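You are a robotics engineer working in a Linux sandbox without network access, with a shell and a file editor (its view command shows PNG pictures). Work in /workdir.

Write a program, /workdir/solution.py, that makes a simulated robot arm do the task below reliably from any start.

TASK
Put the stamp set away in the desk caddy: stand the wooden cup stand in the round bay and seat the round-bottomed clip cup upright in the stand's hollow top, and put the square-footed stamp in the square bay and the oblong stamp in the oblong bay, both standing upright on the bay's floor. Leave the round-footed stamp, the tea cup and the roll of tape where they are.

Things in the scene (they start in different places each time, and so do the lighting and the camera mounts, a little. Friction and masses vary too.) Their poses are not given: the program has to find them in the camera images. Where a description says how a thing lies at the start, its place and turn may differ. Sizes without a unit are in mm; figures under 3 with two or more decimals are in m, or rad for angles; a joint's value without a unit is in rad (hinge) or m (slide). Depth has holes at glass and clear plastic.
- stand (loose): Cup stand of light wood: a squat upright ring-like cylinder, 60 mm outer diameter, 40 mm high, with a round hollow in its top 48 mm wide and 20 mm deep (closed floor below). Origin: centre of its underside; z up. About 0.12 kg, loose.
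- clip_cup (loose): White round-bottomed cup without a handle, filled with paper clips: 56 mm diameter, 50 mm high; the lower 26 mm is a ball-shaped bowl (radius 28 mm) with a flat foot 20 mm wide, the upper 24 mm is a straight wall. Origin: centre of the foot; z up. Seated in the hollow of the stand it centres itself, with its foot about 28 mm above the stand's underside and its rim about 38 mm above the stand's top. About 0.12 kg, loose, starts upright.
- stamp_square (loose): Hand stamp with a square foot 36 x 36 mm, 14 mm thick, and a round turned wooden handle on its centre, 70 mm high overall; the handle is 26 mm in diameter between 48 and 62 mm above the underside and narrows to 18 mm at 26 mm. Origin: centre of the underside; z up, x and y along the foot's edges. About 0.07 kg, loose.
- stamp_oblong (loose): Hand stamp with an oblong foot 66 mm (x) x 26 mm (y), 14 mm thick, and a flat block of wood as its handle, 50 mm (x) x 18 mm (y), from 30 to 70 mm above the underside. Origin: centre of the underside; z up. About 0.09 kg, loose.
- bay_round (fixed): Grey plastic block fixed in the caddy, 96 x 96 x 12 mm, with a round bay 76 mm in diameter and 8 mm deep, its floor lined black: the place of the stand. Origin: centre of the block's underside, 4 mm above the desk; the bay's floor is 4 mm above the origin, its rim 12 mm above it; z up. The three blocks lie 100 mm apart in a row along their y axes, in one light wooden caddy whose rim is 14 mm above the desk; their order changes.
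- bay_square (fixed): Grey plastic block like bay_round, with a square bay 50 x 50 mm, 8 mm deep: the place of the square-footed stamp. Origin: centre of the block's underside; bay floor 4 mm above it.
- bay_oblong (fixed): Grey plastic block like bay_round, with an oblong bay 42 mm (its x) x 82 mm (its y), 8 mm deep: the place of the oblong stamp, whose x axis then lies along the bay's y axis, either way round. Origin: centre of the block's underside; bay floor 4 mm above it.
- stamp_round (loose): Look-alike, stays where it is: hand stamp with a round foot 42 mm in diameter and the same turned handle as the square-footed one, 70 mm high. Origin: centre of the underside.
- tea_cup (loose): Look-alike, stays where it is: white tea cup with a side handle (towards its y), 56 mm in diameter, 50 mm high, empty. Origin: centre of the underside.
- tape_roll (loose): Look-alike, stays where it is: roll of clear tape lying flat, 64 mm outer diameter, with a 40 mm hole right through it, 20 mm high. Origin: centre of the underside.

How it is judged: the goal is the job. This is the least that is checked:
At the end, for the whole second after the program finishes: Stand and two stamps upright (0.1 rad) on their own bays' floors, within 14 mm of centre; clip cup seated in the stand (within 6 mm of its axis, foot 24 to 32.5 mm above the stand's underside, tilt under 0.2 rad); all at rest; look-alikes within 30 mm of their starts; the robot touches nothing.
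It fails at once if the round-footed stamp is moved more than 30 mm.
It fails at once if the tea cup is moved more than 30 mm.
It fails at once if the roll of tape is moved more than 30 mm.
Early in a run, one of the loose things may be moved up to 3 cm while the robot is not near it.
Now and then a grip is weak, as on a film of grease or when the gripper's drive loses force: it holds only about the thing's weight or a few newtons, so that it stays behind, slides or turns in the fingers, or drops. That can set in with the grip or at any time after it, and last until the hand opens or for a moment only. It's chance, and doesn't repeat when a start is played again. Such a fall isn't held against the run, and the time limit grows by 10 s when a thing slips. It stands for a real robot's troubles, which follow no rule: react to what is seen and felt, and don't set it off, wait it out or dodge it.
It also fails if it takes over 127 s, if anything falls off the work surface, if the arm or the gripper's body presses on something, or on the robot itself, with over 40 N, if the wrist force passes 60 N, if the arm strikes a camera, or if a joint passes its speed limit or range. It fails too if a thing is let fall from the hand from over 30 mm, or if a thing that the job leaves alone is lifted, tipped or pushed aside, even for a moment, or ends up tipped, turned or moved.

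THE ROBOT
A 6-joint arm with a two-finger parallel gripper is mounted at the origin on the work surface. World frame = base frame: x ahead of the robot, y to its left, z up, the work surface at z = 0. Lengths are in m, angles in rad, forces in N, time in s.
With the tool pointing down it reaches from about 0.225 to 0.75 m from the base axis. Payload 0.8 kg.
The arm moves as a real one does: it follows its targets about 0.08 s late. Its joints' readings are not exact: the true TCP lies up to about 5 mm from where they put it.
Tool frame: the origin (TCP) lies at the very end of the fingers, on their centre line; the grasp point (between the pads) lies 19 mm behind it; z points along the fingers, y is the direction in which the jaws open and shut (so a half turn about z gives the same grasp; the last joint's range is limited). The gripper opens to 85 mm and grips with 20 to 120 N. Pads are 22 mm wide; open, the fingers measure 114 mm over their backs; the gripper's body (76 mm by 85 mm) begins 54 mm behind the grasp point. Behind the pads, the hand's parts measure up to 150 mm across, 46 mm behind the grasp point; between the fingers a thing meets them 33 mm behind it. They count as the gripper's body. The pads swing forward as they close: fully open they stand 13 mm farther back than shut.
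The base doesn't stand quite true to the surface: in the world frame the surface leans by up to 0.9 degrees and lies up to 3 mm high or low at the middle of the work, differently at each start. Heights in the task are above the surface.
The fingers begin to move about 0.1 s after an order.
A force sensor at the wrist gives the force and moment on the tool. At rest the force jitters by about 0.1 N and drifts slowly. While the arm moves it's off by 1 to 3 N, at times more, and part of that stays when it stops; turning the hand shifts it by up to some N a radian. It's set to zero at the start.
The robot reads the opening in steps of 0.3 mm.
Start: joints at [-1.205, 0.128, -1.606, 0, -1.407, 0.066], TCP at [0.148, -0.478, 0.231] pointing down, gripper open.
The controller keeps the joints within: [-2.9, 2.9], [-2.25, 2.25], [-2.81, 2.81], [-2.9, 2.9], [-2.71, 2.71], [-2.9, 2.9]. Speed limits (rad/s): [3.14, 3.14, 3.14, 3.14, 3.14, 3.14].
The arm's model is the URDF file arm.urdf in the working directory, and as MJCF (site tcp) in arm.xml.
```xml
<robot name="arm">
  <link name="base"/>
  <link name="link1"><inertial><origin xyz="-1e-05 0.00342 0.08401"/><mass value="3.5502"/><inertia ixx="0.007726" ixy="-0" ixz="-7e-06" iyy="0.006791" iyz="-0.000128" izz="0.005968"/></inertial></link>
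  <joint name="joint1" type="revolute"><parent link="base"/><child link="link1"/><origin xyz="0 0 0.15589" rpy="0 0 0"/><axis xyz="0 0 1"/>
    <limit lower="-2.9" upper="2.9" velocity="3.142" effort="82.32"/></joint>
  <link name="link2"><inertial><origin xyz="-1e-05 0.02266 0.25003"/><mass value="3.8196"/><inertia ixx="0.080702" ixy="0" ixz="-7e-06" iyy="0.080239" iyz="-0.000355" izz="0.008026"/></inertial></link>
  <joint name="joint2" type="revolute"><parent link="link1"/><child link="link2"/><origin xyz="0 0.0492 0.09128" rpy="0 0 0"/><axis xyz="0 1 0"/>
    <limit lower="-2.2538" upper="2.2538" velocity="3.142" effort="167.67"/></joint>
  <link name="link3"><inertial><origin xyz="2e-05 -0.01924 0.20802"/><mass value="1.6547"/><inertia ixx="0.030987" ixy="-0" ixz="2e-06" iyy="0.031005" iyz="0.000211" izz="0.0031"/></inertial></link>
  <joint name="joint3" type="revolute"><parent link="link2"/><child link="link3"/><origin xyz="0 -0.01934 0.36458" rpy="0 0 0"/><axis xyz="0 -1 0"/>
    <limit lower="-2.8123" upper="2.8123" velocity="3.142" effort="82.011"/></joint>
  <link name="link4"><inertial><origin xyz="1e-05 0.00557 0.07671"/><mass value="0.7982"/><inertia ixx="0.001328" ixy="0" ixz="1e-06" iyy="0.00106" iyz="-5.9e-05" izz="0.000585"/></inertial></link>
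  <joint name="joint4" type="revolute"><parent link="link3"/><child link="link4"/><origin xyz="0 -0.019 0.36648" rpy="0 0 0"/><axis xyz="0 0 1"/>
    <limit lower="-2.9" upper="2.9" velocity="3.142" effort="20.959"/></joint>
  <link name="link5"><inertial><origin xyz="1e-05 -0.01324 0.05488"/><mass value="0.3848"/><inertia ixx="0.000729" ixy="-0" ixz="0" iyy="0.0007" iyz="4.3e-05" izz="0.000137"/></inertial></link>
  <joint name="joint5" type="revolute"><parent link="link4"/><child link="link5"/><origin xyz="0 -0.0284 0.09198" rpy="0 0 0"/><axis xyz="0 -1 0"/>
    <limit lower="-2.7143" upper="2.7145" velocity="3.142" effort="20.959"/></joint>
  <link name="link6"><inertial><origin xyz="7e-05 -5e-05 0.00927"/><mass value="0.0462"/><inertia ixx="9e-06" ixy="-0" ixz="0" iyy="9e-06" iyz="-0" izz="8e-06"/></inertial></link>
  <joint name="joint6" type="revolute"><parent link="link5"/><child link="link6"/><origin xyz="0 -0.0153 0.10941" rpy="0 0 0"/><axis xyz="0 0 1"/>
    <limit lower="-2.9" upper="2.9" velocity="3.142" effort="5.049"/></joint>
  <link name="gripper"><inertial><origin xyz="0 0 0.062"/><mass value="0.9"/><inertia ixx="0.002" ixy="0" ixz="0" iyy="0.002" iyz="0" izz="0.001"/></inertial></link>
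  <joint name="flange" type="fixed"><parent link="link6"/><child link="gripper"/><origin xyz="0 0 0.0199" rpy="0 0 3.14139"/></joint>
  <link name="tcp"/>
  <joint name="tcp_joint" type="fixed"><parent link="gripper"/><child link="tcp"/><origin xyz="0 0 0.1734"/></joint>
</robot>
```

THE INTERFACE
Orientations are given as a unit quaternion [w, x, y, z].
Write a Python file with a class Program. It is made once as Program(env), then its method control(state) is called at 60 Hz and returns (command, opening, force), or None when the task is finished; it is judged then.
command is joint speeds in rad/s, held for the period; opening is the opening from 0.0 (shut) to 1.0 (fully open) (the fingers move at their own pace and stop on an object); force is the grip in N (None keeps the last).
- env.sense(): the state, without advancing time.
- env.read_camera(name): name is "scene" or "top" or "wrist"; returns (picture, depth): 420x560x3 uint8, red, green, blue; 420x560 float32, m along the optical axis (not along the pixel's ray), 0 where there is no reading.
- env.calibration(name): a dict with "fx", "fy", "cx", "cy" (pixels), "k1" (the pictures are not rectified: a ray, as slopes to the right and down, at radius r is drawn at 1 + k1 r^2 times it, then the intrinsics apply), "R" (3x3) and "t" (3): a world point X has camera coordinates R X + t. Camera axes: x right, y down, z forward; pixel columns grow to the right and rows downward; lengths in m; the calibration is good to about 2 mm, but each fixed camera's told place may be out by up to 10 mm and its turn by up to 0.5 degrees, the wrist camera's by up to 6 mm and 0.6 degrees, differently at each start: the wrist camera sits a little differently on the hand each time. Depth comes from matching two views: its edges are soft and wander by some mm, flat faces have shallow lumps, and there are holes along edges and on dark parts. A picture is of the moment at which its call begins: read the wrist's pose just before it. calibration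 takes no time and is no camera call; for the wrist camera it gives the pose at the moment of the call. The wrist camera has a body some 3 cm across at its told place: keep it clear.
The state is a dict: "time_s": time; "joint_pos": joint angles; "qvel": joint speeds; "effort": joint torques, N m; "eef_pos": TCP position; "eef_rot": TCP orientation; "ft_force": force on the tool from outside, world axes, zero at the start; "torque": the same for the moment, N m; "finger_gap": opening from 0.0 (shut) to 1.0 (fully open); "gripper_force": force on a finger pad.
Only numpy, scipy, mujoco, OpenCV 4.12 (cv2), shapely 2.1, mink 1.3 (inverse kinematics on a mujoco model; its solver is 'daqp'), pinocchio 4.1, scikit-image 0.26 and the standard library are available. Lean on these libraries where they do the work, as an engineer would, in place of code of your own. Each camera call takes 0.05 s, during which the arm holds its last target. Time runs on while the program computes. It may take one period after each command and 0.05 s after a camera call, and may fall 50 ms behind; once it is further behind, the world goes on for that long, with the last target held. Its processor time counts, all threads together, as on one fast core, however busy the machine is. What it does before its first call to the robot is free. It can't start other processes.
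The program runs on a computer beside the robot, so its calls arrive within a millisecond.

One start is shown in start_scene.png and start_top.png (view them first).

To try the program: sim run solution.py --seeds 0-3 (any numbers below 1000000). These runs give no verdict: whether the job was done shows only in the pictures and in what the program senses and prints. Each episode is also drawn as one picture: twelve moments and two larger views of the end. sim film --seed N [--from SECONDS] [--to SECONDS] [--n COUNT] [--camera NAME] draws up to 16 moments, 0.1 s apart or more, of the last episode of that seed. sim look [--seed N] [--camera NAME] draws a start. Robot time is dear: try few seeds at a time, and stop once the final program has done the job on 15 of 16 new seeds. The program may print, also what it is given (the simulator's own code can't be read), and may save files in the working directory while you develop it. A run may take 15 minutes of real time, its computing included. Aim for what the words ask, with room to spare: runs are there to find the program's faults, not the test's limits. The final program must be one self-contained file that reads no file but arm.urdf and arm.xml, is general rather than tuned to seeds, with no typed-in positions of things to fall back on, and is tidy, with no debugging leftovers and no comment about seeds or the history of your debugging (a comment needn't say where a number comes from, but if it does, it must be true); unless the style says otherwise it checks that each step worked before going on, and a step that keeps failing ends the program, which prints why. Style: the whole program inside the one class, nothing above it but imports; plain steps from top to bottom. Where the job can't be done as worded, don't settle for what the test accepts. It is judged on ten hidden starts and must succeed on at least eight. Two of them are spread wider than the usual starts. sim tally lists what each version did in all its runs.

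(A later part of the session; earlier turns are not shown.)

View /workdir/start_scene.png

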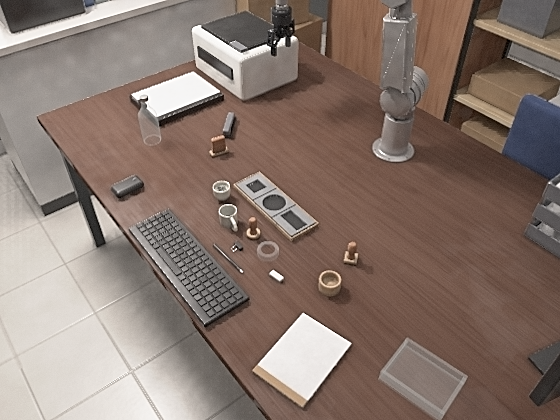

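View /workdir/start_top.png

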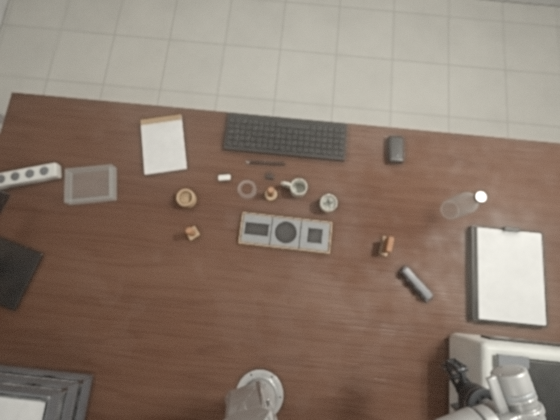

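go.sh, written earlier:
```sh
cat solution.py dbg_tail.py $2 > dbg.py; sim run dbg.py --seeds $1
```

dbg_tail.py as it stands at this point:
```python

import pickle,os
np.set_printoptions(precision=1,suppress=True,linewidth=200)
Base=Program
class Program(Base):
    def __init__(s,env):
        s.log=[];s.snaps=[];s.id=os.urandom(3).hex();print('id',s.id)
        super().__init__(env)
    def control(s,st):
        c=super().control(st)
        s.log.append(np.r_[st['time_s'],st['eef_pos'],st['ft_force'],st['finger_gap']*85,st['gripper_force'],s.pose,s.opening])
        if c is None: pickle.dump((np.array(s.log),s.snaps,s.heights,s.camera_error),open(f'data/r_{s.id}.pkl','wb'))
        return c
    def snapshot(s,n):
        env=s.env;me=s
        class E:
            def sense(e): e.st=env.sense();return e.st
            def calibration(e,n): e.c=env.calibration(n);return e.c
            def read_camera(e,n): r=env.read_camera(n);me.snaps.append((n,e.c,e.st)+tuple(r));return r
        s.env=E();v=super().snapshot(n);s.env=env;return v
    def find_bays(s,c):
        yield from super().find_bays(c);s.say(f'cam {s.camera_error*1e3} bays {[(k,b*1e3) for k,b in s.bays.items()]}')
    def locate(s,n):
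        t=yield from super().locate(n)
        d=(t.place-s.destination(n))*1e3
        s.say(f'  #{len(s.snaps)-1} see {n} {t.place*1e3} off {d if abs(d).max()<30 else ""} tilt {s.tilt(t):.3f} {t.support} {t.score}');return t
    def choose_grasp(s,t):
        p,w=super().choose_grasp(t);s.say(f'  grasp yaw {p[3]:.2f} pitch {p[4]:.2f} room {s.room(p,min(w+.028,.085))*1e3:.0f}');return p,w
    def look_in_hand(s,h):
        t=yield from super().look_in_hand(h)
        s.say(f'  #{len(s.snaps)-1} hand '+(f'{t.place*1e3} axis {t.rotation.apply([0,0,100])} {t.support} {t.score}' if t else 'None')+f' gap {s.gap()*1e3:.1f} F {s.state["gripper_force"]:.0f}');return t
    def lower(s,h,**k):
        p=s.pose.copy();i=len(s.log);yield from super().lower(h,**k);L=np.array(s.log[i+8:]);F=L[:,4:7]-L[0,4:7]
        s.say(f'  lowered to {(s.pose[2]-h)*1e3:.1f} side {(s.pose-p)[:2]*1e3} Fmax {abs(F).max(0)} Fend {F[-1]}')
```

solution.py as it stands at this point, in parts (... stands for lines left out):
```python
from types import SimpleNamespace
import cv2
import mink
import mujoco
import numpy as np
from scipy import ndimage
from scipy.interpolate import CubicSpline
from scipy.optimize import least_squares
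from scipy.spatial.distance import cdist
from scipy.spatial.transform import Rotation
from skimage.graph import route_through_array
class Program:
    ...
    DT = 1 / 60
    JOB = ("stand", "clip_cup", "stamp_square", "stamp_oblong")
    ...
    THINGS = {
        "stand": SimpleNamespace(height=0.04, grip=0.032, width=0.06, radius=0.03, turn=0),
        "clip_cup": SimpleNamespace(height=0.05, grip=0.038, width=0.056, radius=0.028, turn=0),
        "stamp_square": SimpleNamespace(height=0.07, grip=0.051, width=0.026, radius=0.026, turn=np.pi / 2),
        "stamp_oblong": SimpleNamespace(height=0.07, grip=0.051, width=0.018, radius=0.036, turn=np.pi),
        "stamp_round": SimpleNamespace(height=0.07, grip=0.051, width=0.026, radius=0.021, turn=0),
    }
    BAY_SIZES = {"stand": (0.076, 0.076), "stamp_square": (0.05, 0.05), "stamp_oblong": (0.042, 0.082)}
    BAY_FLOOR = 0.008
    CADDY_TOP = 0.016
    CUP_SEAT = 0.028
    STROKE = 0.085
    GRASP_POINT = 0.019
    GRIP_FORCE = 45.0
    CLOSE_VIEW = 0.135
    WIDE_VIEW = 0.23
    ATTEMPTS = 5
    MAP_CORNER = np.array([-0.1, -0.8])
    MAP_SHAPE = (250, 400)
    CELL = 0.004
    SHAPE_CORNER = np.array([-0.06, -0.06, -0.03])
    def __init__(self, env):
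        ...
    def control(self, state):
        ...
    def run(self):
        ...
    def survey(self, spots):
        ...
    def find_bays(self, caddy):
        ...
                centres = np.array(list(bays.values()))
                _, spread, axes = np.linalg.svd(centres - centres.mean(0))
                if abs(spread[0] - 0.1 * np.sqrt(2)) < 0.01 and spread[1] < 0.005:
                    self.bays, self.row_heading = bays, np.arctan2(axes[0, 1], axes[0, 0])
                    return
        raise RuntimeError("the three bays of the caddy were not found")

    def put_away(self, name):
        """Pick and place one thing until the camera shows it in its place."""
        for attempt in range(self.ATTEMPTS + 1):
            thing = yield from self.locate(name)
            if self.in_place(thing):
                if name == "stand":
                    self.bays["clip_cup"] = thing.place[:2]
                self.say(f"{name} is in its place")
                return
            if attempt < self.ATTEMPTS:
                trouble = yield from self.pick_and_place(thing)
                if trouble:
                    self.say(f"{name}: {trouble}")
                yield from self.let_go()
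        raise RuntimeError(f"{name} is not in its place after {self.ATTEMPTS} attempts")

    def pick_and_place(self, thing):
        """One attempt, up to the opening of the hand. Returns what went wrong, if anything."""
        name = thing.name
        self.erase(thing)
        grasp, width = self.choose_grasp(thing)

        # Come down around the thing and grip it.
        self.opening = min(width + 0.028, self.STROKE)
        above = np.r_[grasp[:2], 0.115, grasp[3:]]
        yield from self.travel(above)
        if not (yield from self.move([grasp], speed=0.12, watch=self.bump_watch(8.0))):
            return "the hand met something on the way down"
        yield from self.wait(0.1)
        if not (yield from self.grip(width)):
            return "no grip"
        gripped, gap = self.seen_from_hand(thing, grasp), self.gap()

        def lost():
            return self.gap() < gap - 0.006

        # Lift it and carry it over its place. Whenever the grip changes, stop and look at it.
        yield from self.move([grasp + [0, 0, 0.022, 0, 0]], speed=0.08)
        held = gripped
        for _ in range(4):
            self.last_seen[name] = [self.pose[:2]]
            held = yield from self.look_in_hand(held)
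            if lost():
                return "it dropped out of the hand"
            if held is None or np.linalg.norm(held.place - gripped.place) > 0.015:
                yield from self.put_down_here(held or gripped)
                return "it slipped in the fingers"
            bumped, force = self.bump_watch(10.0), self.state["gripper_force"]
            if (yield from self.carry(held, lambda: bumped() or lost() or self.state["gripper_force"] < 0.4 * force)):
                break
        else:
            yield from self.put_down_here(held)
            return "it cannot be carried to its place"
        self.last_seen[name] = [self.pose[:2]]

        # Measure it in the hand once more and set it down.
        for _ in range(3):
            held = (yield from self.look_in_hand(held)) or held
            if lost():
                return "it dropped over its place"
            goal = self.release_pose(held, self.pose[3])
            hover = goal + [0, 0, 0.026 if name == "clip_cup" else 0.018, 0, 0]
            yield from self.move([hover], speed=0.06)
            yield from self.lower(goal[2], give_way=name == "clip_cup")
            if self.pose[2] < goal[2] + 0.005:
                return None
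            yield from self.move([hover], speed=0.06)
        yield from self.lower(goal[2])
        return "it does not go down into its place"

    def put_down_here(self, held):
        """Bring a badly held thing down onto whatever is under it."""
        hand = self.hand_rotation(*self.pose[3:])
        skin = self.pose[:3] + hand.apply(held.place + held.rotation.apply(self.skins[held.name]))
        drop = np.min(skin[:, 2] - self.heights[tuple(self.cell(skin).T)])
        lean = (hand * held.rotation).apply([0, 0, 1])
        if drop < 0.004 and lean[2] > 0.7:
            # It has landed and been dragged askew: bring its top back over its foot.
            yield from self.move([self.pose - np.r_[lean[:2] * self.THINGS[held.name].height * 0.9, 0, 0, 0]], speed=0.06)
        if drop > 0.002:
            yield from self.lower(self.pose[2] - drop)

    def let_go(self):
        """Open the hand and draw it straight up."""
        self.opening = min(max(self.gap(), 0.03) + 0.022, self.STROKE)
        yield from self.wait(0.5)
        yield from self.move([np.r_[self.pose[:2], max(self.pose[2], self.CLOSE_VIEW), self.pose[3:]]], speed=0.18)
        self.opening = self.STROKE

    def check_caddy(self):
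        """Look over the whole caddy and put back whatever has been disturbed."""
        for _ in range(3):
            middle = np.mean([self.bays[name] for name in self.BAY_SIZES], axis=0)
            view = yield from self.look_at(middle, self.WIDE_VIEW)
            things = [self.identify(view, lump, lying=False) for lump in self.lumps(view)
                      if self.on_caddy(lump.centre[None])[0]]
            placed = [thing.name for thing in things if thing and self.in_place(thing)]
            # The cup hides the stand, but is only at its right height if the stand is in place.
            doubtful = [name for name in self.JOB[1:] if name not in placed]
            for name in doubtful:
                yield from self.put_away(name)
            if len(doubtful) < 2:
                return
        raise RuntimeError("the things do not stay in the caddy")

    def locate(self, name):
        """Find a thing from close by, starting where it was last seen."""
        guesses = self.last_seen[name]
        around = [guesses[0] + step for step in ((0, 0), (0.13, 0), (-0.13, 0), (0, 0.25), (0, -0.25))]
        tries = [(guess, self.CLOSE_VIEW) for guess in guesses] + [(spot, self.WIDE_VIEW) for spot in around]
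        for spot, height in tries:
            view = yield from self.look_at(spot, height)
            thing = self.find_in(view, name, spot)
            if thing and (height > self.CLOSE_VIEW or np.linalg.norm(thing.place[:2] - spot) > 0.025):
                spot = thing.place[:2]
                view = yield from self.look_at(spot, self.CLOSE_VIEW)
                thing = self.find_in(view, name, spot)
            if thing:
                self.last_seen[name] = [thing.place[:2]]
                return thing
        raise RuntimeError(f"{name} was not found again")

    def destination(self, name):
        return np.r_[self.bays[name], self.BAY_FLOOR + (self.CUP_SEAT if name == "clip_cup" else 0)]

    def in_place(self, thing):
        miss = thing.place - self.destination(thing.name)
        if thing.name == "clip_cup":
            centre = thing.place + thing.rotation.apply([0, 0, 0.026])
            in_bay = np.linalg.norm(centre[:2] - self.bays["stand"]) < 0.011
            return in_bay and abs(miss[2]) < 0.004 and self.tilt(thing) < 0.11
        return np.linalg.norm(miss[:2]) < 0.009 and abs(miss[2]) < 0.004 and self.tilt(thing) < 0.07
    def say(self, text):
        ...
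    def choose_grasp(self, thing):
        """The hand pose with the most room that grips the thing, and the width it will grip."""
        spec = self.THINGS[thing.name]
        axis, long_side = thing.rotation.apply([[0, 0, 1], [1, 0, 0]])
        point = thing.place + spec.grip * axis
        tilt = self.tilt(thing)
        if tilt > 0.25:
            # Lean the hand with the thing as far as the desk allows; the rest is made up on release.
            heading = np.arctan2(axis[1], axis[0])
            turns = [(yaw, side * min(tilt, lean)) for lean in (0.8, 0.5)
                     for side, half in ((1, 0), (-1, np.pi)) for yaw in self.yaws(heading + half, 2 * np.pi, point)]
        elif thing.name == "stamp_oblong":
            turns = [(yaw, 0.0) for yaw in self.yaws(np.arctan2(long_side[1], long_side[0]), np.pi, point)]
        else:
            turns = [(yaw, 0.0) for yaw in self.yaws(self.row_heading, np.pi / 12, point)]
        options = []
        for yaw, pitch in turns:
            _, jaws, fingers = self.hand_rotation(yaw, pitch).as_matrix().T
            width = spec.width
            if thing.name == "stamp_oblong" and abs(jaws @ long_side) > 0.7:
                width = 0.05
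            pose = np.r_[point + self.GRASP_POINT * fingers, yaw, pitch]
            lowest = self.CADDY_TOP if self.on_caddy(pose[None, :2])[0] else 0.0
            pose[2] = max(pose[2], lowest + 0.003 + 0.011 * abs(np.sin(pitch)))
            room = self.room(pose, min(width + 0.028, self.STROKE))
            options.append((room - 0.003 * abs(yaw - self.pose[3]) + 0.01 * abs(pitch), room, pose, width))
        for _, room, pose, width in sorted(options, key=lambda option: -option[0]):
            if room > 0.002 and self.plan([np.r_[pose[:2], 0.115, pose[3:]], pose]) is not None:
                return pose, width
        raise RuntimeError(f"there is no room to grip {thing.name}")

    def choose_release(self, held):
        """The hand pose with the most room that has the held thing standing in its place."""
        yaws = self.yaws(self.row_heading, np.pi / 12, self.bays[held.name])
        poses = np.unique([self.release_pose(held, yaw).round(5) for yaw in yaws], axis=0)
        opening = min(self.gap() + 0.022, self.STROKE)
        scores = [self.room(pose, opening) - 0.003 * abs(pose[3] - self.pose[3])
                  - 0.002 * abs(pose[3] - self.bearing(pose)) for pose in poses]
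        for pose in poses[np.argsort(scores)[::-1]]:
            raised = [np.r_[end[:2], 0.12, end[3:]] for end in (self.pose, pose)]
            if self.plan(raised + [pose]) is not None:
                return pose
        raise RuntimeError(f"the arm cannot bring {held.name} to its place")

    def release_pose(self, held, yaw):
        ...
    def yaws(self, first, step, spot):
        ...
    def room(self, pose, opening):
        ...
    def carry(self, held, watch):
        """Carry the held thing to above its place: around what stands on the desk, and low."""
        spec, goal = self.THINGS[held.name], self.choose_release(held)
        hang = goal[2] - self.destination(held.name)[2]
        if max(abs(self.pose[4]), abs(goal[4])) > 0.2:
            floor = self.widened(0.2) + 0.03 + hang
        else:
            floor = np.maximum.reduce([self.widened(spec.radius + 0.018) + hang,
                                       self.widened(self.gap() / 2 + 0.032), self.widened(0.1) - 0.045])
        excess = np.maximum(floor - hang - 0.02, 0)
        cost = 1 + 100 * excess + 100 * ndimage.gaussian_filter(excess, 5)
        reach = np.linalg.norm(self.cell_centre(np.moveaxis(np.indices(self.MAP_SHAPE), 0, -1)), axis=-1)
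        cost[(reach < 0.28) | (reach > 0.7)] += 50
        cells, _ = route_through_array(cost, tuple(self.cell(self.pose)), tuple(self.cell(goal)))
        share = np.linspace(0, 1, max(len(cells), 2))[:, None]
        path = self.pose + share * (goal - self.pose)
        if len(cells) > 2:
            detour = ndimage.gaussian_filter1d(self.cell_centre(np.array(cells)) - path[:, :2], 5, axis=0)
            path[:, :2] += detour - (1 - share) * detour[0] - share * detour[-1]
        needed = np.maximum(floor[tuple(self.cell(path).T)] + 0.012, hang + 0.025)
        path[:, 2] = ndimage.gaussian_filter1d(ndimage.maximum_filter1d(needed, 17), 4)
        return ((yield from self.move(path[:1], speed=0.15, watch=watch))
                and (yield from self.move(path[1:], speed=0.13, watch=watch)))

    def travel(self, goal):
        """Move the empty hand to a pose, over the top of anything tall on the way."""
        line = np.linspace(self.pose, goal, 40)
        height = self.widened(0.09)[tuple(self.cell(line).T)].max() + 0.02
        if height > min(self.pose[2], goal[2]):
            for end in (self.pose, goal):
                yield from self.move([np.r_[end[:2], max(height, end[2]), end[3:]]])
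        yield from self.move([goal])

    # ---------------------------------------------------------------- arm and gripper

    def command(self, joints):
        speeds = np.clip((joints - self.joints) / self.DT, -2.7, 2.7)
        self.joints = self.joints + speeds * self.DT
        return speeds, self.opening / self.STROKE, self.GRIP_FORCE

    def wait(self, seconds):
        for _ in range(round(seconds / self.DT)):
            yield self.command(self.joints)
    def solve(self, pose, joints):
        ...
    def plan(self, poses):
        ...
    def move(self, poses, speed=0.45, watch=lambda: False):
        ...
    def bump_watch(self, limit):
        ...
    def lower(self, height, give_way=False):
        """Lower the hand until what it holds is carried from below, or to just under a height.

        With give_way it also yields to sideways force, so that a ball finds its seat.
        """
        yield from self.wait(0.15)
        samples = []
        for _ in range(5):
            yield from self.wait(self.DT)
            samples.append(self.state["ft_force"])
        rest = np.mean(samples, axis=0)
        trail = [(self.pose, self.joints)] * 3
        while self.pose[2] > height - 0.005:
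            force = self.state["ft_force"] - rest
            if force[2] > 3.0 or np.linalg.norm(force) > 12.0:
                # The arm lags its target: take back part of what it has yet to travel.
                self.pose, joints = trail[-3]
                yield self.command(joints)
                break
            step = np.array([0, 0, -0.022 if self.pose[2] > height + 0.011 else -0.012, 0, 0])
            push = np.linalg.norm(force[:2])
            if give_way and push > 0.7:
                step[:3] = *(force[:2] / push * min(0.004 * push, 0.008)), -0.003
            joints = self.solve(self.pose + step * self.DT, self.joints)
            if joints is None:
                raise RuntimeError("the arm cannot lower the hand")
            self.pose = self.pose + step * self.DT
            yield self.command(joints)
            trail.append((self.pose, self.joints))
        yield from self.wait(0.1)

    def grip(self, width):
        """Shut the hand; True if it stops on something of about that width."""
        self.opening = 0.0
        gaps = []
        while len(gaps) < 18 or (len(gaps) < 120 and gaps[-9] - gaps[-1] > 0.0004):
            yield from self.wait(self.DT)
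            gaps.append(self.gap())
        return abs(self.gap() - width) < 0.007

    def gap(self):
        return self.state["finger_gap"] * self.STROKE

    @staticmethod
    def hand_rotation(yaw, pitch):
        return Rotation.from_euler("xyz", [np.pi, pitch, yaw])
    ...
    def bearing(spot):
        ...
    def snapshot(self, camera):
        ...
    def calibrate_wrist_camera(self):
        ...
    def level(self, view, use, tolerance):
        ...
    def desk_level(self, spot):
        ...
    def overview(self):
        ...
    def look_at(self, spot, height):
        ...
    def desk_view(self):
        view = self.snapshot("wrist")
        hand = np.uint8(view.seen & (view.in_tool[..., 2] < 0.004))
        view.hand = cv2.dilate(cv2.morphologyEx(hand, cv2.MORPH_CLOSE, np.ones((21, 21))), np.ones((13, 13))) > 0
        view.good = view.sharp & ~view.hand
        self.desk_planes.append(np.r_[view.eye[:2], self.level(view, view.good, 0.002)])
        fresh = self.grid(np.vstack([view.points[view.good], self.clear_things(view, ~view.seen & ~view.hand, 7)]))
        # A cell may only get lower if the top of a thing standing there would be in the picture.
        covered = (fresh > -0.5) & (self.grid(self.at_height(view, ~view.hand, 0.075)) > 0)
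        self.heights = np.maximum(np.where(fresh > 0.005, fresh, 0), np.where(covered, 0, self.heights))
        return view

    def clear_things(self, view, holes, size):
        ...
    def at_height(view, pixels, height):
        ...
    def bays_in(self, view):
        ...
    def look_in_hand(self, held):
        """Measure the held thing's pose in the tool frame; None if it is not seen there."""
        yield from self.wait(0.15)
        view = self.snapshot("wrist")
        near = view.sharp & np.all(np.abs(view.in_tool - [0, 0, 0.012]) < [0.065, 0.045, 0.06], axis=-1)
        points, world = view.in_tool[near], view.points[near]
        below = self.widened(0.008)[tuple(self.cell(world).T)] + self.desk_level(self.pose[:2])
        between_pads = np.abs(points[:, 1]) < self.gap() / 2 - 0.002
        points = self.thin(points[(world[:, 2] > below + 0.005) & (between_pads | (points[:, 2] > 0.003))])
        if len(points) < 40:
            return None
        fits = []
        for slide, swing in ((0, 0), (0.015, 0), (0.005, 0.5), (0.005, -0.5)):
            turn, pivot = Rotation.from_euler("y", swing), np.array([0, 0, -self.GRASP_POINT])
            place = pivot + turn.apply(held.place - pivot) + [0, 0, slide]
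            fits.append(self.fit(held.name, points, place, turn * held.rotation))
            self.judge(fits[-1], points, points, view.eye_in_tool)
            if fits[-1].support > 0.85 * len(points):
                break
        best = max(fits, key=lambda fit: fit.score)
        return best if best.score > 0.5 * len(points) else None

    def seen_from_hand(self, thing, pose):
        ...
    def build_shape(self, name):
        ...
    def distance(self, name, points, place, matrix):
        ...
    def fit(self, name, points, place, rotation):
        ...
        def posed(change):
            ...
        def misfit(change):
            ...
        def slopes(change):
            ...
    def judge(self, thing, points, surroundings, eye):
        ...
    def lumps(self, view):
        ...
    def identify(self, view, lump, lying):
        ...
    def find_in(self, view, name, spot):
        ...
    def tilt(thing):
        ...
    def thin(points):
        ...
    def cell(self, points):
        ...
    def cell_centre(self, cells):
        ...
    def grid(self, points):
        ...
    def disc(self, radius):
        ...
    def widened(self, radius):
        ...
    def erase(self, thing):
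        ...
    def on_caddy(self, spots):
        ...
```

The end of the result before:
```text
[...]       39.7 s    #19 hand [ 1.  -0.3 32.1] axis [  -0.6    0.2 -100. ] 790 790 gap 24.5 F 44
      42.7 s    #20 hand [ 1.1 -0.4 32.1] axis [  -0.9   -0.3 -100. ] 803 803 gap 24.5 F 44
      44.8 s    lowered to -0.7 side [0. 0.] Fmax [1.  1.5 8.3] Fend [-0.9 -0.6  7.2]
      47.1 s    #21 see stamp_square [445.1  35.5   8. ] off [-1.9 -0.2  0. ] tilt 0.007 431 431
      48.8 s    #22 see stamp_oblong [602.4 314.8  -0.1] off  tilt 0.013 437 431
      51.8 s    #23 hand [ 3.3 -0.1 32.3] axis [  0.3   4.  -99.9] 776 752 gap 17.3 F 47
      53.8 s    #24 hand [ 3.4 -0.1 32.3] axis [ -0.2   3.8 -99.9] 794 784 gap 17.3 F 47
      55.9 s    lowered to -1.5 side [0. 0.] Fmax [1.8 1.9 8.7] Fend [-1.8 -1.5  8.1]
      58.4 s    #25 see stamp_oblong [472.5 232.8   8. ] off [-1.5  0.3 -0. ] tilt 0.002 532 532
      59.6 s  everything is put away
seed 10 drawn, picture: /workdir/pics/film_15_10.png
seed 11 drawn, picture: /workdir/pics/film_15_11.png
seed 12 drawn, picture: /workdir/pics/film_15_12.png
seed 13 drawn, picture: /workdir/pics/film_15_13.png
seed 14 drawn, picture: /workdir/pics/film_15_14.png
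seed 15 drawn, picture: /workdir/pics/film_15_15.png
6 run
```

```bash
cd /workdir; python -c "import solution" && wc -l solution.py; cat > topple.py <<'E'

Base2=Program
class Program(Base2):
    JOB_TIP=('stamp_square','stamp_oblong')
    def run(s):
        rng=np.random.default_rng()
        try:
            s.calibrate_wrist_camera();spots,caddy=s.overview()
            yield from s.survey(spots);yield from s.find_bays(caddy)
            for name in s.JOB_TIP:
                if name=='clip_cup': s.bays['clip_cup']=s.bays['stand']
                th=yield from s.locate(name);s.erase(th);g,w=s.choose_grasp(th)
                if name=='stamp_oblong': g[3]+=np.pi/2*(1 if g[3]<s.bearing(g) else -1);w=.05
                s.opening=min(w+.028,.085);yield from s.travel(np.r_[g[:2],.115,g[3:]]);yield from s.move([g],speed=.12);yield from s.grip(w)
                held=s.seen_from_hand(th,g);yield from s.move([np.r_[g[:2],.14,g[3:]]])
                c=np.argwhere(s.widened(.085)<.006);c=s.cell_centre(c);r=np.linalg.norm(c,axis=1);c=c[(r>.45)&(r<.62)&(c[:,0]>.3)]
                c=c[np.linalg.norm(c-g[:2],axis=1).argmin()]
                while 1:
                    p=np.r_[c,.14,s.bearing(c)+rng.uniform(-2.6,2.6),-1.0]
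                    if s.plan([p,np.r_[c,.04,p[3:]]]) is not None: break
                yield from s.move([p]);yield from s.move([np.r_[c,.06,p[3:]]],speed=.15)
                yield from s.lower(.012);yield from s.let_go();s.last_seen[name]=[c];s.say(f'=== tipped {name} rel yaw {p[3]-s.bearing(c):.2f}')
                yield from s.put_away(name)
        except RuntimeError as e: s.say(f'giving up {e}')
E
sh go.sh 20-22 topple.py
```

```text
823 solution.py
seed 20: ran (69.35 s, 2.47 s of it while the program computed)
  peaks (forces smoothed over 0.04 s; joint_speed as a share of its limit): {'wrist_N': 7.15, 'joint_speed': 0.56}
  printed:
    id 01127b
       9.1 s  cam [ 0.9 -0.  -2.6] bays [('stamp_oblong', array([ 422.4, -144.2])), ('stand', array([421.3, -46. ])), ('stamp_square', array([420.2,  53.5]))]
      10.2 s    #10 see stamp_square [571.5 -76.6  -0.1] off  tilt 0.012 466 466
      10.2 s    grasp yaw -0.25 pitch 0.00 room 25
      18.1 s    lowered to 20.1 side [0. 0.] Fmax [1.1 1.7 3.8] Fend [0.5 1.3 3.6]
      19.4 s  === tipped stamp_square rel yaw -2.09
      22.1 s    #11 see stamp_square [ 559.4 -190.    19.4] off  tilt 1.688 803 803
      22.1 s    grasp yaw 0.66 pitch 0.50 room 11
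      26.3 s    #12 hand [-42.    0.3  10.9] axis [ 92.8  -0.9 -37.3] 748 748 gap 23.6 F 44
      30.1 s    #13 hand [-42.3   0.2  10.4] axis [ 93.   -0.7 -36.7] 768 768 gap 23.6 F 44
      33.6 s    lowered to -1.1 side [0. 0.] Fmax [1.  1.2 5.1] Fend [-0.9  0.9  5.1]
      37.8 s    #14 see stamp_square [417.5  55.4   8. ] off [-2.7  1.8 -0. ] tilt 0.002 445 445
      37.8 s  stamp_square is in its place
      39.0 s    #15 see stamp_oblong [605.1 134.4  -0.1] off  tilt 0.027 580 580
      39.0 s    grasp yaw 0.98 pitch 0.00 room 25
      48.8 s    lowered to 11.0 side [0. 0.] Fmax [3.1 3.3 8. ] Fend [-3.1 -2.2  7.3]
      50.1 s  === tipped stamp_oblong rel yaw 1.04
      52.6 s    #16 see stamp_oblong [484.5 212.2  13.2] off  tilt 1.633 1330 1326
      52.6 s    grasp yaw 1.42 pitch -0.80 room 25
      57.7 s    #17 hand [28.5 -0.1 26.9] axis [-73.4  -3.1 -67.8] 1636 1636 gap 48.4 F 47
      61.9 s    #18 hand [28.4 -0.7 26.9] axis [-73.2  -3.4 -68. ] 1557 1557 gap 48.4 F 47
      65.5 s    lowered to -0.5 side [0. 0.] Fmax [2.3 1.3 7.4] Fend [ 2.2 -1.3  7.1]
      67.9 s    #19 see stamp_oblong [ 422.2 -143.9    7.9] off [-0.2  0.2 -0.1] tilt 0.016 561 561
      67.9 s  stamp_oblong is in its place
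seed 21: ran (55.51 s, 2.08 s of it while the program computed)
  peaks (forces smoothed over 0.04 s; joint_speed as a share of its limit): {'wrist_N': 9.53, 'joint_speed': 0.56}
  printed:
    id 74dd14
      13.0 s  cam [ 1.8 -0.2 -0.8] bays [('stand', array([474.2, 161.9])), ('stamp_square', array([462.7,  62.5])), ('stamp_oblong', array([450.3, -36.7]))]
      14.1 s    #12 see stamp_square [615.5  36.4   0.1] off  tilt 0.018 415 415
      14.1 s    grasp yaw 0.14 pitch 0.00 room 25
      22.0 s    lowered to 23.8 side [0. 0.] Fmax [3.6 2.5 6.4] Fend [-3.5  2.3  6.2]
      23.3 s  === tipped stamp_square rel yaw -0.56
      27.1 s    #14 see stamp_square [ 615.3 -142.     0.1] off  tilt 0.019 415 415
      27.1 s    grasp yaw -0.12 pitch 0.00 room 25
      30.1 s    #15 hand [-0.5  0.  32. ] axis [   0.1   -0.4 -100. ] 819 819 gap 24.5 F 44
      32.8 s    #16 hand [-0.3 -0.2 32. ] axis [  -0.4   -0.1 -100. ] 828 828 gap 24.5 F 44
      34.8 s    lowered to -0.7 side [0. 0.] Fmax [ 1.7  0.5 10.5] Fend [-1.7 -0.1 10.2]
      36.9 s    #17 see stamp_square [462.5  62.2   8.1] off [-0.2 -0.3  0.1] tilt 0.021 423 423
      36.9 s  stamp_square is in its place
      38.5 s    #18 see stamp_oblong [566.6 375.8   0.1] off  tilt 0.007 506 506
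      38.5 s    grasp yaw -0.49 pitch 0.00 room 25
      46.0 s    lowered to 15.0 side [0. 0.] Fmax [1.1 2.2 7.8] Fend [-0.6 -1.7  5.9]
      47.4 s  === tipped stamp_oblong rel yaw 1.77
      50.0 s    #19 see stamp_oblong [505.  354.3  13.3] off  tilt 1.634 1316 1302
      50.0 s    grasp yaw -0.80 pitch 0.80 room 25
      54.1 s    #20 hand [-28.1  -0.9  26.6] axis [ 73.3   0.5 -68. ] 1117 1105 gap 48.4 F 49
      54.1 s  giving up the arm cannot bring stamp_oblong to its place
seed 22: ran (52.93 s, 1.98 s of it while the program computed)
  peaks (forces smoothed over 0.04 s; joint_speed as a share of its limit): {'wrist_N': 10.77, 'joint_speed': 0.56}
  printed:
    id 3be3cf
       9.9 s  cam [-2.1  0.3  1.1] bays [('stand', array([433. ,  50.2])), ('stamp_oblong', array([427.8, 149.9])), ('stamp_square', array([438.1, -49.2]))]
      11.3 s    #11 see stamp_square [497.6 335.8   0.1] off  tilt 0.016 433 433
      11.3 s    grasp yaw 0.58 pitch 0.00 room 25
      18.9 s    lowered to 28.9 side [0. 0.] Fmax [1.5 1.2 5.9] Fend [ 0.7 -1.1  5.2]
      20.1 s  === tipped stamp_square rel yaw 2.03
      22.8 s    #12 see stamp_square [478.8 349.2   0.2] off  tilt 0.017 495 495
      22.8 s    grasp yaw 0.58 pitch 0.00 room 25
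      25.7 s    #13 hand [ 0.2  0.8 32.3] axis [  -1.6   -1.  -100. ] 822 822 gap 24.5 F 44
      29.6 s    #14 hand [ 0.1  0.7 32.3] axis [  -1.7   -0.9 -100. ] 822 822 gap 24.5 F 44
      31.6 s    lowered to -0.7 side [0. 0.] Fmax [ 2.8  0.6 12.3] Fend [-2.5  0.5 11.3]
      33.7 s    #15 see stamp_square [437.9 -47.4   8.1] off [-0.3  1.8  0.1] tilt 0.020 451 451
      33.7 s  stamp_square is in its place
      35.0 s    #16 see stamp_oblong [641.5  85.9   0. ] off  tilt 0.004 575 575
      35.0 s    grasp yaw 1.67 pitch 0.00 room 25
      43.1 s    lowered to 15.7 side [0. 0.] Fmax [1.6 1.8 7.9] Fend [-0.3 -1.5  5.9]
      44.5 s  === tipped stamp_oblong rel yaw 1.97
      47.2 s    #17 see stamp_oblong [464.4 303.3  13.2] off  tilt 1.628 1361 1355
      47.2 s    grasp yaw -0.60 pitch 0.50 room 20
      51.5 s    #18 hand [-38.8  -0.6  17. ] axis [ 89.8   2.2 -43.9] 1380 1380 gap 48.4 F 47
      51.5 s  giving up the arm cannot bring stamp_oblong to its place
seed 20 drawn, picture: /workdir/pics/film_18_20.png
seed 21 drawn, picture: /workdir/pics/film_18_21.png
seed 22 drawn, picture: /workdir/pics/film_18_22.png
3 run
```

```bash
cd /workdir; python - <<'E'
exec(open('ed.py').read())
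between('    def put_away(self, name):','    def check_caddy(self):','''    def put_away(self, name):
        """Pick and place one thing until the camera shows it in its place."""
        for attempt in range(self.ATTEMPTS + 1):
            thing = yield from self.locate(name)
            if self.in_place(thing):
                if name == "stand":
                    self.bays["clip_cup"] = thing.place[:2]
                self.say(f"{name} is in its place")
                return
            if attempt == self.ATTEMPTS:
                raise RuntimeError(f"{name} is not in its place after {self.ATTEMPTS} attempts")
            self.erase(thing)
            grasp, width = self.choose_grasp(thing)
            trouble = yield from self.pick_and_place(thing, grasp, width)
            if trouble:
                self.say(f"{name}: {trouble}")
            yield from self.let_go(self.span(width))

    def pick_and_place(self, thing, grasp, width):
        """One attempt, up to the opening of the hand. Returns what went wrong, if anything."""
        name = thing.name

        # Come down around the thing and grip it.
        self.opening = self.span(width)
        yield from self.travel(self.raised(grasp))
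        if not (yield from self.move([grasp], speed=0.12, watch=self.bump_watch(8.0))):
            return "the hand met something on the way down"
        yield from self.wait(0.1)
        self.opening = 0.0
        yield from self.wait(0.15)
        yield from self.fingers_stopped()
        if abs(self.gap() - width) > 0.007:
            return "the fingers did not close on it"
        gap = self.gap()

        # Lift it and carry it over its place. Whenever the grip changes, stop and look at it.
        yield from self.move([grasp + [0, 0, 0.022, 0, 0]], speed=0.08)
        held, trouble = yield from self.check_hold(self.seen_from_hand(thing, grasp), gap)
        for _ in range(4):
            if trouble:
                return trouble
            if abs(self.pose[4]) > 0.25 or abs(self.upright_pitch(held)) > 0.25:
                yield from self.stand_on_desk(held)
                return "it was not upright, so it is stood on the desk first"
            bumped, force = self.bump_watch(10.0), self.state["gripper_force"]
            arrived = yield from self.carry(
                held, lambda: bumped() or self.gap() < gap - 0.003 or self.state["gripper_force"] < 0.4 * force)
            held, trouble = yield from self.check_hold(held, gap)
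            if arrived and abs(self.upright_pitch(held)) <= 0.25:
                break
        else:
            if not trouble:
                yield from self.put_down_here(held)
            return trouble or "it cannot be carried to its place"

        # Set it down. If it is stopped too high, measure it in the hand again and repeat.
        for _ in range(3):
            if trouble:
                return trouble
            goal = self.release_pose(held, self.destination(name), self.pose[3])
            hover = goal + [0, 0, 0.026 if name == "clip_cup" else 0.018, 0, 0]
            yield from self.move([hover], speed=0.06)
            yield from self.lower(goal[2], give_way=name == "clip_cup")
            if self.pose[2] < goal[2] + 0.005:
                return None
            yield from self.move([hover], speed=0.06)
            held, trouble = yield from self.check_hold(held, gap)
        if not trouble:
            yield from self.put_down_here(held)
        return trouble or "it does not go down into its place"

    def check_hold(self, held, gap):
        """Feel and see whether the thing is still well held; if it has slipped, put it down.

        Returns its pose in the hand and what went wrong, if anything.
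        """
        self.last_seen[held.name] = [self.pose[:2]]
        yield from self.fingers_stopped()
        if self.gap() < self.SHUT:
            return held, "it dropped out of the hand"
        seen = self.look_in_hand(held)
        if seen and self.gap() > gap - 0.005:
            grip_point = seen.place + seen.rotation.apply([0, 0, self.THINGS[held.name].grip])
            if grip_point[2] < 0.015 - self.GRASP_POINT + 0.01 * abs(self.pose[4]):
                return seen, None
        yield from self.put_down_here(seen or held)
        return held, "it slipped in the fingers"

    def put_down_here(self, held):
        """Bring a badly held thing down onto whatever is under it."""
        hand = self.hand_rotation(*self.pose[3:])
        skin = self.pose[:3] + hand.apply(held.place + held.rotation.apply(self.skins[held.name]))
        drop = np.min(skin[:, 2] - self.heights[tuple(self.cell(skin).T)])
        lean = (hand * held.rotation).apply([0, 0, 1])
        if drop < 0.004 and lean[2] > 0.7:
            # It has landed and been dragged askew: bring its top back over its foot.
            back = 0.9 * self.THINGS[held.name].height * lean[:2]
            yield from self.move([self.pose - np.r_[back, 0, 0, 0]], speed=0.06, watch=self.bump_watch(8.0))
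        if drop > 0.002:
            yield from self.lower(self.pose[2] - drop)

    def stand_on_desk(self, held):
        """Turn the held thing upright and set it down on the nearest free patch of desk."""
        free = self.widened(self.THINGS[held.name].radius + 0.025) == 0
        spots = self.cell_centre(8 * np.argwhere(free[::8, ::8]))
        spots = spots[np.abs(np.linalg.norm(spots, axis=1) - 0.5) < 0.17]
        for spot in spots[np.argsort(np.linalg.norm(spots - self.pose[:2], axis=1))[:25]]:
            goal = self.choose_release(held, np.r_[spot, 0], least_room=0.012)
            if goal is not None:
                yield from self.move([self.raised(self.pose)], speed=0.18)
                yield from self.travel(self.raised(goal))
                self.last_seen[held.name] = [spot]
                yield from self.move([goal + [0, 0, 0.012, 0, 0]], speed=0.12, watch=self.bump_watch(8.0))
                yield from self.lower(goal[2])
                return
        yield from self.put_down_here(held)

    def let_go(self, opening):
        """Open the hand and draw it straight up. An empty hand stays shut until it is clear."""
        if self.gap() > self.SHUT:
            self.opening = opening
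            yield from self.wait(0.45)
        yield from self.move([self.raised(self.pose)], speed=0.18)
        self.opening = self.STROKE
        yield from self.wait(max(0.0, 7 * (0.05 - self.gap())))

''')
rep("    GRASP_POINT = 0.019\n","    SHUT = 0.004\n    GRASP_POINT = 0.019\n")
rep("room = self.room(pose, min(width + 0.028, self.STROKE))","room = self.room(pose, self.span(width))")
rep("self.plan([np.r_[pose[:2], 0.115, pose[3:]], pose]) is not None:","self.reachable(pose):")
between('    def choose_release(self, held):','    def yaws(','''    def choose_release(self, held, place, least_room):
        """The hand pose with the most room that has the held thing standing at a place, if any."""
        poses = [self.release_pose(held, place, yaw) for yaw in self.yaws(self.row_heading, np.pi / 12, place)]
        poses = np.unique(np.round(poses, 5), axis=0)
        rooms = np.array([self.room(pose, self.span(self.gap())) for pose in poses])
        scores = rooms - 0.003 * np.abs(poses[:, 3] - self.pose[3]) - 0.002 * np.abs(poses[:, 3] - self.bearing(place))
        for index in np.argsort(-scores):
            if rooms[index] >= least_room and self.reachable(poses[index]):
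                return poses[index]
        return None

    def release_pose(self, held, place, yaw):
        """The hand pose near a yaw that has the held thing upright at a place, square to its bay."""
        pitch = self.upright_pitch(held)
        turn = self.THINGS[held.name].turn
        if turn and self.on_caddy(place[None, :2])[0]:
            side = (self.hand_rotation(yaw, pitch) * held.rotation).apply([1, 0, 0])
            yaw += (self.row_heading - self.bearing(side) + turn / 2) % turn - turn / 2
        return np.r_[place - self.hand_rotation(yaw, pitch).apply(held.place), yaw, pitch]

    @staticmethod
    def upright_pitch(held):
        """The pitch of the hand at which the held thing is upright."""
        axis = held.rotation.apply([0, 0, 1])
        pitch = np.arctan2(-axis[0], -axis[2])
        return pitch if abs(pitch) > 0.04 else 0.0

    def span(self, width):
        return min(width + 0.028, self.STROKE)

    def raised(self, pose):
        return np.r_[pose[:2], max(pose[2], self.CLOSE_VIEW), pose[3:]]

    def reachable(self, pose):
        """Whether the hand can go up, across pointing down, and down to a pose."""
        start, end = self.raised(self.pose), self.raised(pose)
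        return self.plan([start, np.r_[start[:4], 0], np.r_[end[:4], 0], end, pose]) is not None

''')
between('        spec, goal = self.THINGS[held.name], self.choose_release(held)','        excess =','''        place = self.destination(held.name)
        goal = self.choose_release(held, place, least_room=0.0)
        if goal is None:
            yield from self.put_down_here(held)
            yield from self.let_go(self.span(self.gap()))
            raise RuntimeError(f"the arm cannot bring {held.name} to its place")
        # The lowest TCP height at each spot for the thing, for the fingers and for the hand's body.
        hang = goal[2] - place[2]
        floor = np.maximum.reduce([self.widened(self.THINGS[held.name].radius + 0.018) + hang,
                                   self.widened(self.gap() / 2 + 0.032), self.widened(0.1) - 0.045])
''')
between('    def travel(self, goal):','    # ---------------------------------------------------------------- arm and','''    def travel(self, goal):
        """Move the raised hand to a pose: pointing down, and over the top of anything tall."""
        if abs(self.pose[4]) > 0.25:
            yield from self.move([np.r_[self.pose[:4], 0]])
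        line = np.linspace(self.pose, goal, 40)
        height = self.widened(0.09)[tuple(self.cell(line).T)].max() + 0.02
        if height > min(self.pose[2], goal[2]):
            for end in (self.pose, goal):
                yield from self.move([np.r_[end[:2], max(height, end[2]), end[3], 0]])
        elif abs(goal[4]) > 0.25:
            yield from self.move([np.r_[goal[:4], 0]])
        yield from self.move([goal])

''')
between('    def grip(self, width):','    def gap(self):','''    def fingers_stopped(self):
        gaps = []
        while len(gaps) < 10 or (len(gaps) < 120 and gaps[-9] - gaps[-1] > 0.0004):
            yield from self.wait(self.DT)
            gaps.append(self.gap())

''')
rep('''        yield from self.wait(0.15)
        view = self.snapshot("wrist")''','''        view = self.snapshot("wrist")''')
save()
t=open('dbg_tail.py').read().replace("t=yield from super().look_in_hand(h)","t=super().look_in_hand(h)");open('dbg_tail.py','w').write(t)
t=open('topple.py').read().replace("yield from s.grip(w)","s.opening=0;yield from s.wait(.6)").replace("s.let_go()","s.let_go(s.span(w))").replace(",-1.0]",",-1.2]").replace("np.r_[c,.04,p[3:]]]) is","np.r_[c,.03,p[3:]]]) is")
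t=t.replace("JOB_TIP=('stamp_square','stamp_oblong')","JOB_TIP=('stamp_square','stamp_oblong')")
open('topple.py','w').write(t)
open('topple2.py','w').write(t.replace("('stamp_square','stamp_oblong')","('stand','clip_cup')").replace("if name=='clip_cup': s.bays['clip_cup']=s.bays['stand']","pass"))
E
sh go.sh 21-22 topple.py | grep -v "grasp yaw.*pitch 0.00 room 25"; sh go.sh 23-24 topple2.py| grep -v "grasp yaw.*pitch 0.00 room 25"
```

```text
seed 21: ran (111.03 s, 3.72 s of it while the program computed)
  peaks (forces smoothed over 0.04 s; joint_speed as a share of its limit): {'wrist_N': 9.34, 'joint_speed': 0.57}
  printed:
    id 34d335
      12.9 s  cam [ 1.8 -0.2 -0.8] bays [('stand', array([474.5, 162. ])), ('stamp_square', array([462.5,  62.4])), ('stamp_oblong', array([450.4, -36.9]))]
      14.0 s    #12 see stamp_square [615.6  36.5   0.1] off  tilt 0.013 409 409
      22.5 s    lowered to 20.1 side [0. 0.] Fmax [1.5 1.5 4.6] Fend [1.4 0.9 4.5]
      23.7 s  === tipped stamp_square rel yaw -2.18
      26.7 s    #13 see stamp_square [ 580.5 -149.8   19.7] off  tilt 1.693 838 838
      26.7 s    grasp yaw 0.67 pitch 0.50 room 12
      31.9 s    #14 hand [-42.4  -0.6  10.8] axis [ 93.    0.8 -36.8] 800 800 gap 23.6 F 44
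      38.3 s    lowered to -0.1 side [0. 0.] Fmax [0.4 1.1 5.2] Fend [-0.4  1.1  5.1]
      38.3 s  stamp_square: it was not upright, so it is stood on the desk first
      42.4 s    #15 see stamp_square [ 604.9 -125.9    0.2] off  tilt 0.020 443 443
      45.5 s    #16 hand [ 0.4  0.3 32. ] axis [  -0.2   -0.8 -100. ] 773 773 gap 24.5 F 44
      48.1 s    #17 hand [ 0.3  0.2 32. ] axis [  -0.2   -0.9 -100. ] 776 776 gap 24.5 F 44
      50.1 s    lowered to -0.5 side [0. 0.] Fmax [1.1 0.9 9.6] Fend [-1.   0.9  9.4]
      52.5 s    #18 see stamp_square [462.8  63.3   8.2] off [0.3 0.9 0.2] tilt 0.017 417 417
      52.5 s  stamp_square is in its place
      54.1 s    #19 see stamp_oblong [566.5 375.8   0. ] off  tilt 0.002 507 507
      63.8 s    lowered to 10.2 side [0. 0.] Fmax [3.2 0.5 4.3] Fend [-2.4 -0.2  3.9]
      65.1 s  === tipped stamp_oblong rel yaw -1.20
      67.8 s    #20 see stamp_oblong [532.8 337.5  13.1] off  tilt 1.629 1350 1348
      67.8 s    grasp yaw -0.61 pitch -0.80 room 25
      73.2 s    #21 hand [ 8.7 -0.6 40.4] axis [-52.1  -0.2 -85.4] 1683 1683 gap 48.1 F 10
      79.2 s    lowered to -5.1 side [0. 0.] Fmax [0.4 0.4 0.6] Fend [-0.2 -0.  -0.4]
      79.2 s  stamp_oblong: it was not upright, so it is stood on the desk first
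      82.5 s    #22 see stamp_oblong [518.4 347.2  13.2] off  tilt 1.630 1348 1346
      82.5 s    grasp yaw -0.69 pitch -0.80 room 25
      87.7 s    #23 hand [28.2  1.8 25.4] axis [-74.3   1.1 -66.9] 1605 1605 gap 48.4 F 49
      93.4 s    lowered to -0.1 side [0. 0.] Fmax [1.2 1.3 4.8] Fend [-1.2 -0.8  3.8]
      93.4 s  stamp_oblong: it was not upright, so it is stood on the desk first
      97.0 s    #24 see stamp_oblong [479.4 387.4   0.1] off  tilt 0.017 459 459
     100.2 s    #25 hand [ 0.9 -0.1 32. ] axis [  0.8  -3.5 -99.9] 823 823 gap 17.3 F 48
     104.7 s    #26 hand [ 1.  -1.3 32. ] axis [   0.4   -1.6 -100. ] 809 801 gap 17.3 F 48
     106.7 s    lowered to -0.9 side [0. 0.] Fmax [ 1.4  1.7 10.2] Fend [-1.3 -1.   9.9]
     109.5 s    #27 see stamp_oblong [452.2 -36.3   8.1] off [1.8 0.6 0.1] tilt 0.006 491 491
     109.5 s  stamp_oblong is in its place
seed 22: ran (128.56 s, 8.61 s of it while the program computed)
  peaks (forces smoothed over 0.04 s; joint_speed as a share of its limit): {'wrist_N': 10.65, 'joint_speed': 0.56}
  printed:
    id 4a9277
      11.0 s  cam [-2.1  0.3  1.1] bays [('stand', array([432.8,  49.8])), ('stamp_oblong', array([427.8, 149.9])), ('stamp_square', array([437.9, -49.7]))]
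      12.4 s    #12 see stamp_square [497.5 335.8   0.2] off  tilt 0.017 444 444
      20.5 s    lowered to 19.4 side [0. 0.] Fmax [1.1 2.4 4.6] Fend [ 0.6 -2.2  4.3]
      21.8 s  === tipped stamp_square rel yaw 1.52
      24.5 s    #13 see stamp_square [494.2 348.5  19.4] off  tilt 1.690 794 794
      24.5 s    grasp yaw 2.13 pitch -0.50 room 25
      30.1 s  stamp_square: it dropped out of the hand
      35.4 s    #15 see stamp_square [495.3 348.   19.6] off  tilt 1.690 774 774
      35.4 s    grasp yaw 2.16 pitch -0.50 room 25
      41.0 s    #16 hand [42.4 -0.8 10.3] axis [-92.9   2.  -37. ] 757 757 gap 23.9 F 44
      43.5 s    lowered to -1.3 side [0. 0.] Fmax [0.6 1.8 6.1] Fend [ 0.3 -1.4  5.5]
      43.5 s  stamp_square: it was not upright, so it is stood on the desk first
      49.0 s    #18 see stamp_square [495.9 348.8  19.5] off  tilt 1.688 761 761
      49.0 s    grasp yaw 2.16 pitch -0.50 room 25
      54.5 s    #19 hand [42.5 -1.2 10.3] axis [-92.9   2.5 -37. ] 749 749 gap 23.9 F 44
      56.9 s    lowered to -1.3 side [0. 0.] Fmax [0.5 1.6 6.2] Fend [ 0.3 -1.3  5.9]
      56.9 s  stamp_square: it was not upright, so it is stood on the desk first
      62.0 s    #21 see stamp_square [494.6 348.2  19.5] off  tilt 1.689 782 782
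      62.0 s    grasp yaw -0.93 pitch 0.50 room 25
      67.3 s    #22 hand [-41.9  -0.2  11. ] axis [ 92.3   0.7 -38.5] 744 744 gap 23.9 F 44
      73.0 s    lowered to 0.1 side [0. 0.] Fmax [1.2 0.8 4.1] Fend [-1.  -0.7  3.6]
      73.0 s  stamp_square: it was not upright, so it is stood on the desk first
      76.8 s    #23 see stamp_square [508.5 325.5   0.2] off  tilt 0.013 448 448
      80.0 s    #24 hand [ 0.2  1.  32.2] axis [  -1.5   -1.3 -100. ] 836 836 gap 24.5 F 44
      83.8 s    #25 hand [-0.   1.1 32.2] axis [  -0.9   -1.2 -100. ] 870 870 gap 24.5 F 44
      85.8 s    lowered to -0.7 side [0. 0.] Fmax [ 2.5  1.1 12.6] Fend [-2.5 -0.8 11.4]
      87.9 s    #26 see stamp_square [438.  -48.1   8.1] off [0.1 1.6 0.1] tilt 0.014 449 449
      87.9 s  stamp_square is in its place
      89.5 s    #27 see stamp_oblong [641.4  85.5   0.1] off  tilt 0.002 568 568
      98.2 s    lowered to 11.0 side [0. 0.] Fmax [0.7 1.1 5.8] Fend [-0.5 -0.3  5.1]
      99.5 s  === tipped stamp_oblong rel yaw -1.90
     102.4 s    #28 see stamp_oblong [486.8 293.2  13.1] off  tilt 1.628 1346 1346
     102.4 s    grasp yaw 1.83 pitch 0.80 room 25
     107.6 s    #29 hand [-28.   -1.1  26.9] axis [ 73.5   0.7 -67.8] 1051 1043 gap 48.4 F 49
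     113.3 s    lowered to 0.3 side [0. 0.] Fmax [3.1 3.5 8.1] Fend [-1.6 -1.9  3.9]
     113.3 s  stamp_oblong: it was not upright, so it is stood on the desk first
     116.9 s    #30 see stamp_oblong [478.3 319.5   0. ] off  tilt 0.019 498 498
     120.1 s    #31 hand [ 0.9 -1.7 32.2] axis [  -0.   -1. -100.] 857 845 gap 17.3 F 48
     122.4 s    #32 hand [ 1.  -1.4 32.2] axis [   0.    -1.5 -100. ] 867 859 gap 17.3 F 48
     124.4 s    lowered to -0.7 side [0. 0.] Fmax [ 2.2  1.7 11.2] Fend [-2.2 -1.2 11. ]
     127.1 s    #33 see stamp_oblong [429.3 148.7   8.1] off [ 1.5 -1.2  0.1] tilt 0.005 559 559
     127.1 s  stamp_oblong is in its place
seed 21 drawn, picture: /workdir/pics/film_20_21.png
seed 22 drawn, picture: /workdir/pics/film_20_22.png
2 run
seed 23: ran (26.31 s, 1.88 s of it while the program computed)
  peaks (forces smoothed over 0.04 s; joint_speed as a share of its limit): {'wrist_N': 6.16, 'joint_speed': 0.56}
  printed:
    id 92dac2
      10.7 s  cam [-1.1  0.2 -3.4] bays [('stand', array([480.2,  61.6])), ('stamp_square', array([ 457., -137.])), ('stamp_oblong', array([468.4, -38. ]))]
      12.0 s    #11 see stand [605.  132.3   0. ] off  tilt 0.003 1342 1342
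      19.7 s    lowered to 41.8 side [0. 0.] Fmax [1.9 0.4 6.8] Fend [-1.3 -0.2  4.5]
      20.9 s  === tipped stand rel yaw 2.20
      24.0 s    #12 see stand [569.2 185.2  29.9] off  tilt 1.572 1091 1091
      24.0 s  giving up there is no room to grip stand
seed 24: ran (25.27 s, 1.3 s of it while the program computed)
  peaks (forces smoothed over 0.04 s; joint_speed as a share of its limit): {'wrist_N': 5.94, 'joint_speed': 0.56}
  printed:
    id dd2638
      11.1 s  cam [ 4.5 -4.7  2.3] bays [('stand', array([ 540.3, -128.9])), ('stamp_square', array([538.4, -30.7])), ('stamp_oblong', array([538.1,  69.4]))]
      12.3 s    #11 see stand [727.8 -78.2   0. ] off  tilt 0.006 1327 1327
      12.3 s    grasp yaw -0.51 pitch 0.00 room 20
      19.2 s    lowered to 39.9 side [0. 0.] Fmax [1.8 0.7 6.5] Fend [-1.1  0.6  4.7]
      20.4 s  === tipped stand rel yaw -1.68
      23.1 s    #12 see stand [ 553.8 -272.9   29.6] off  tilt 1.568 1115 1115
      23.1 s  giving up there is no room to grip stand
seed 23 drawn, picture: /workdir/pics/film_22_23.png
seed 24 drawn, picture: /workdir/pics/film_22_24.png
2 run
```

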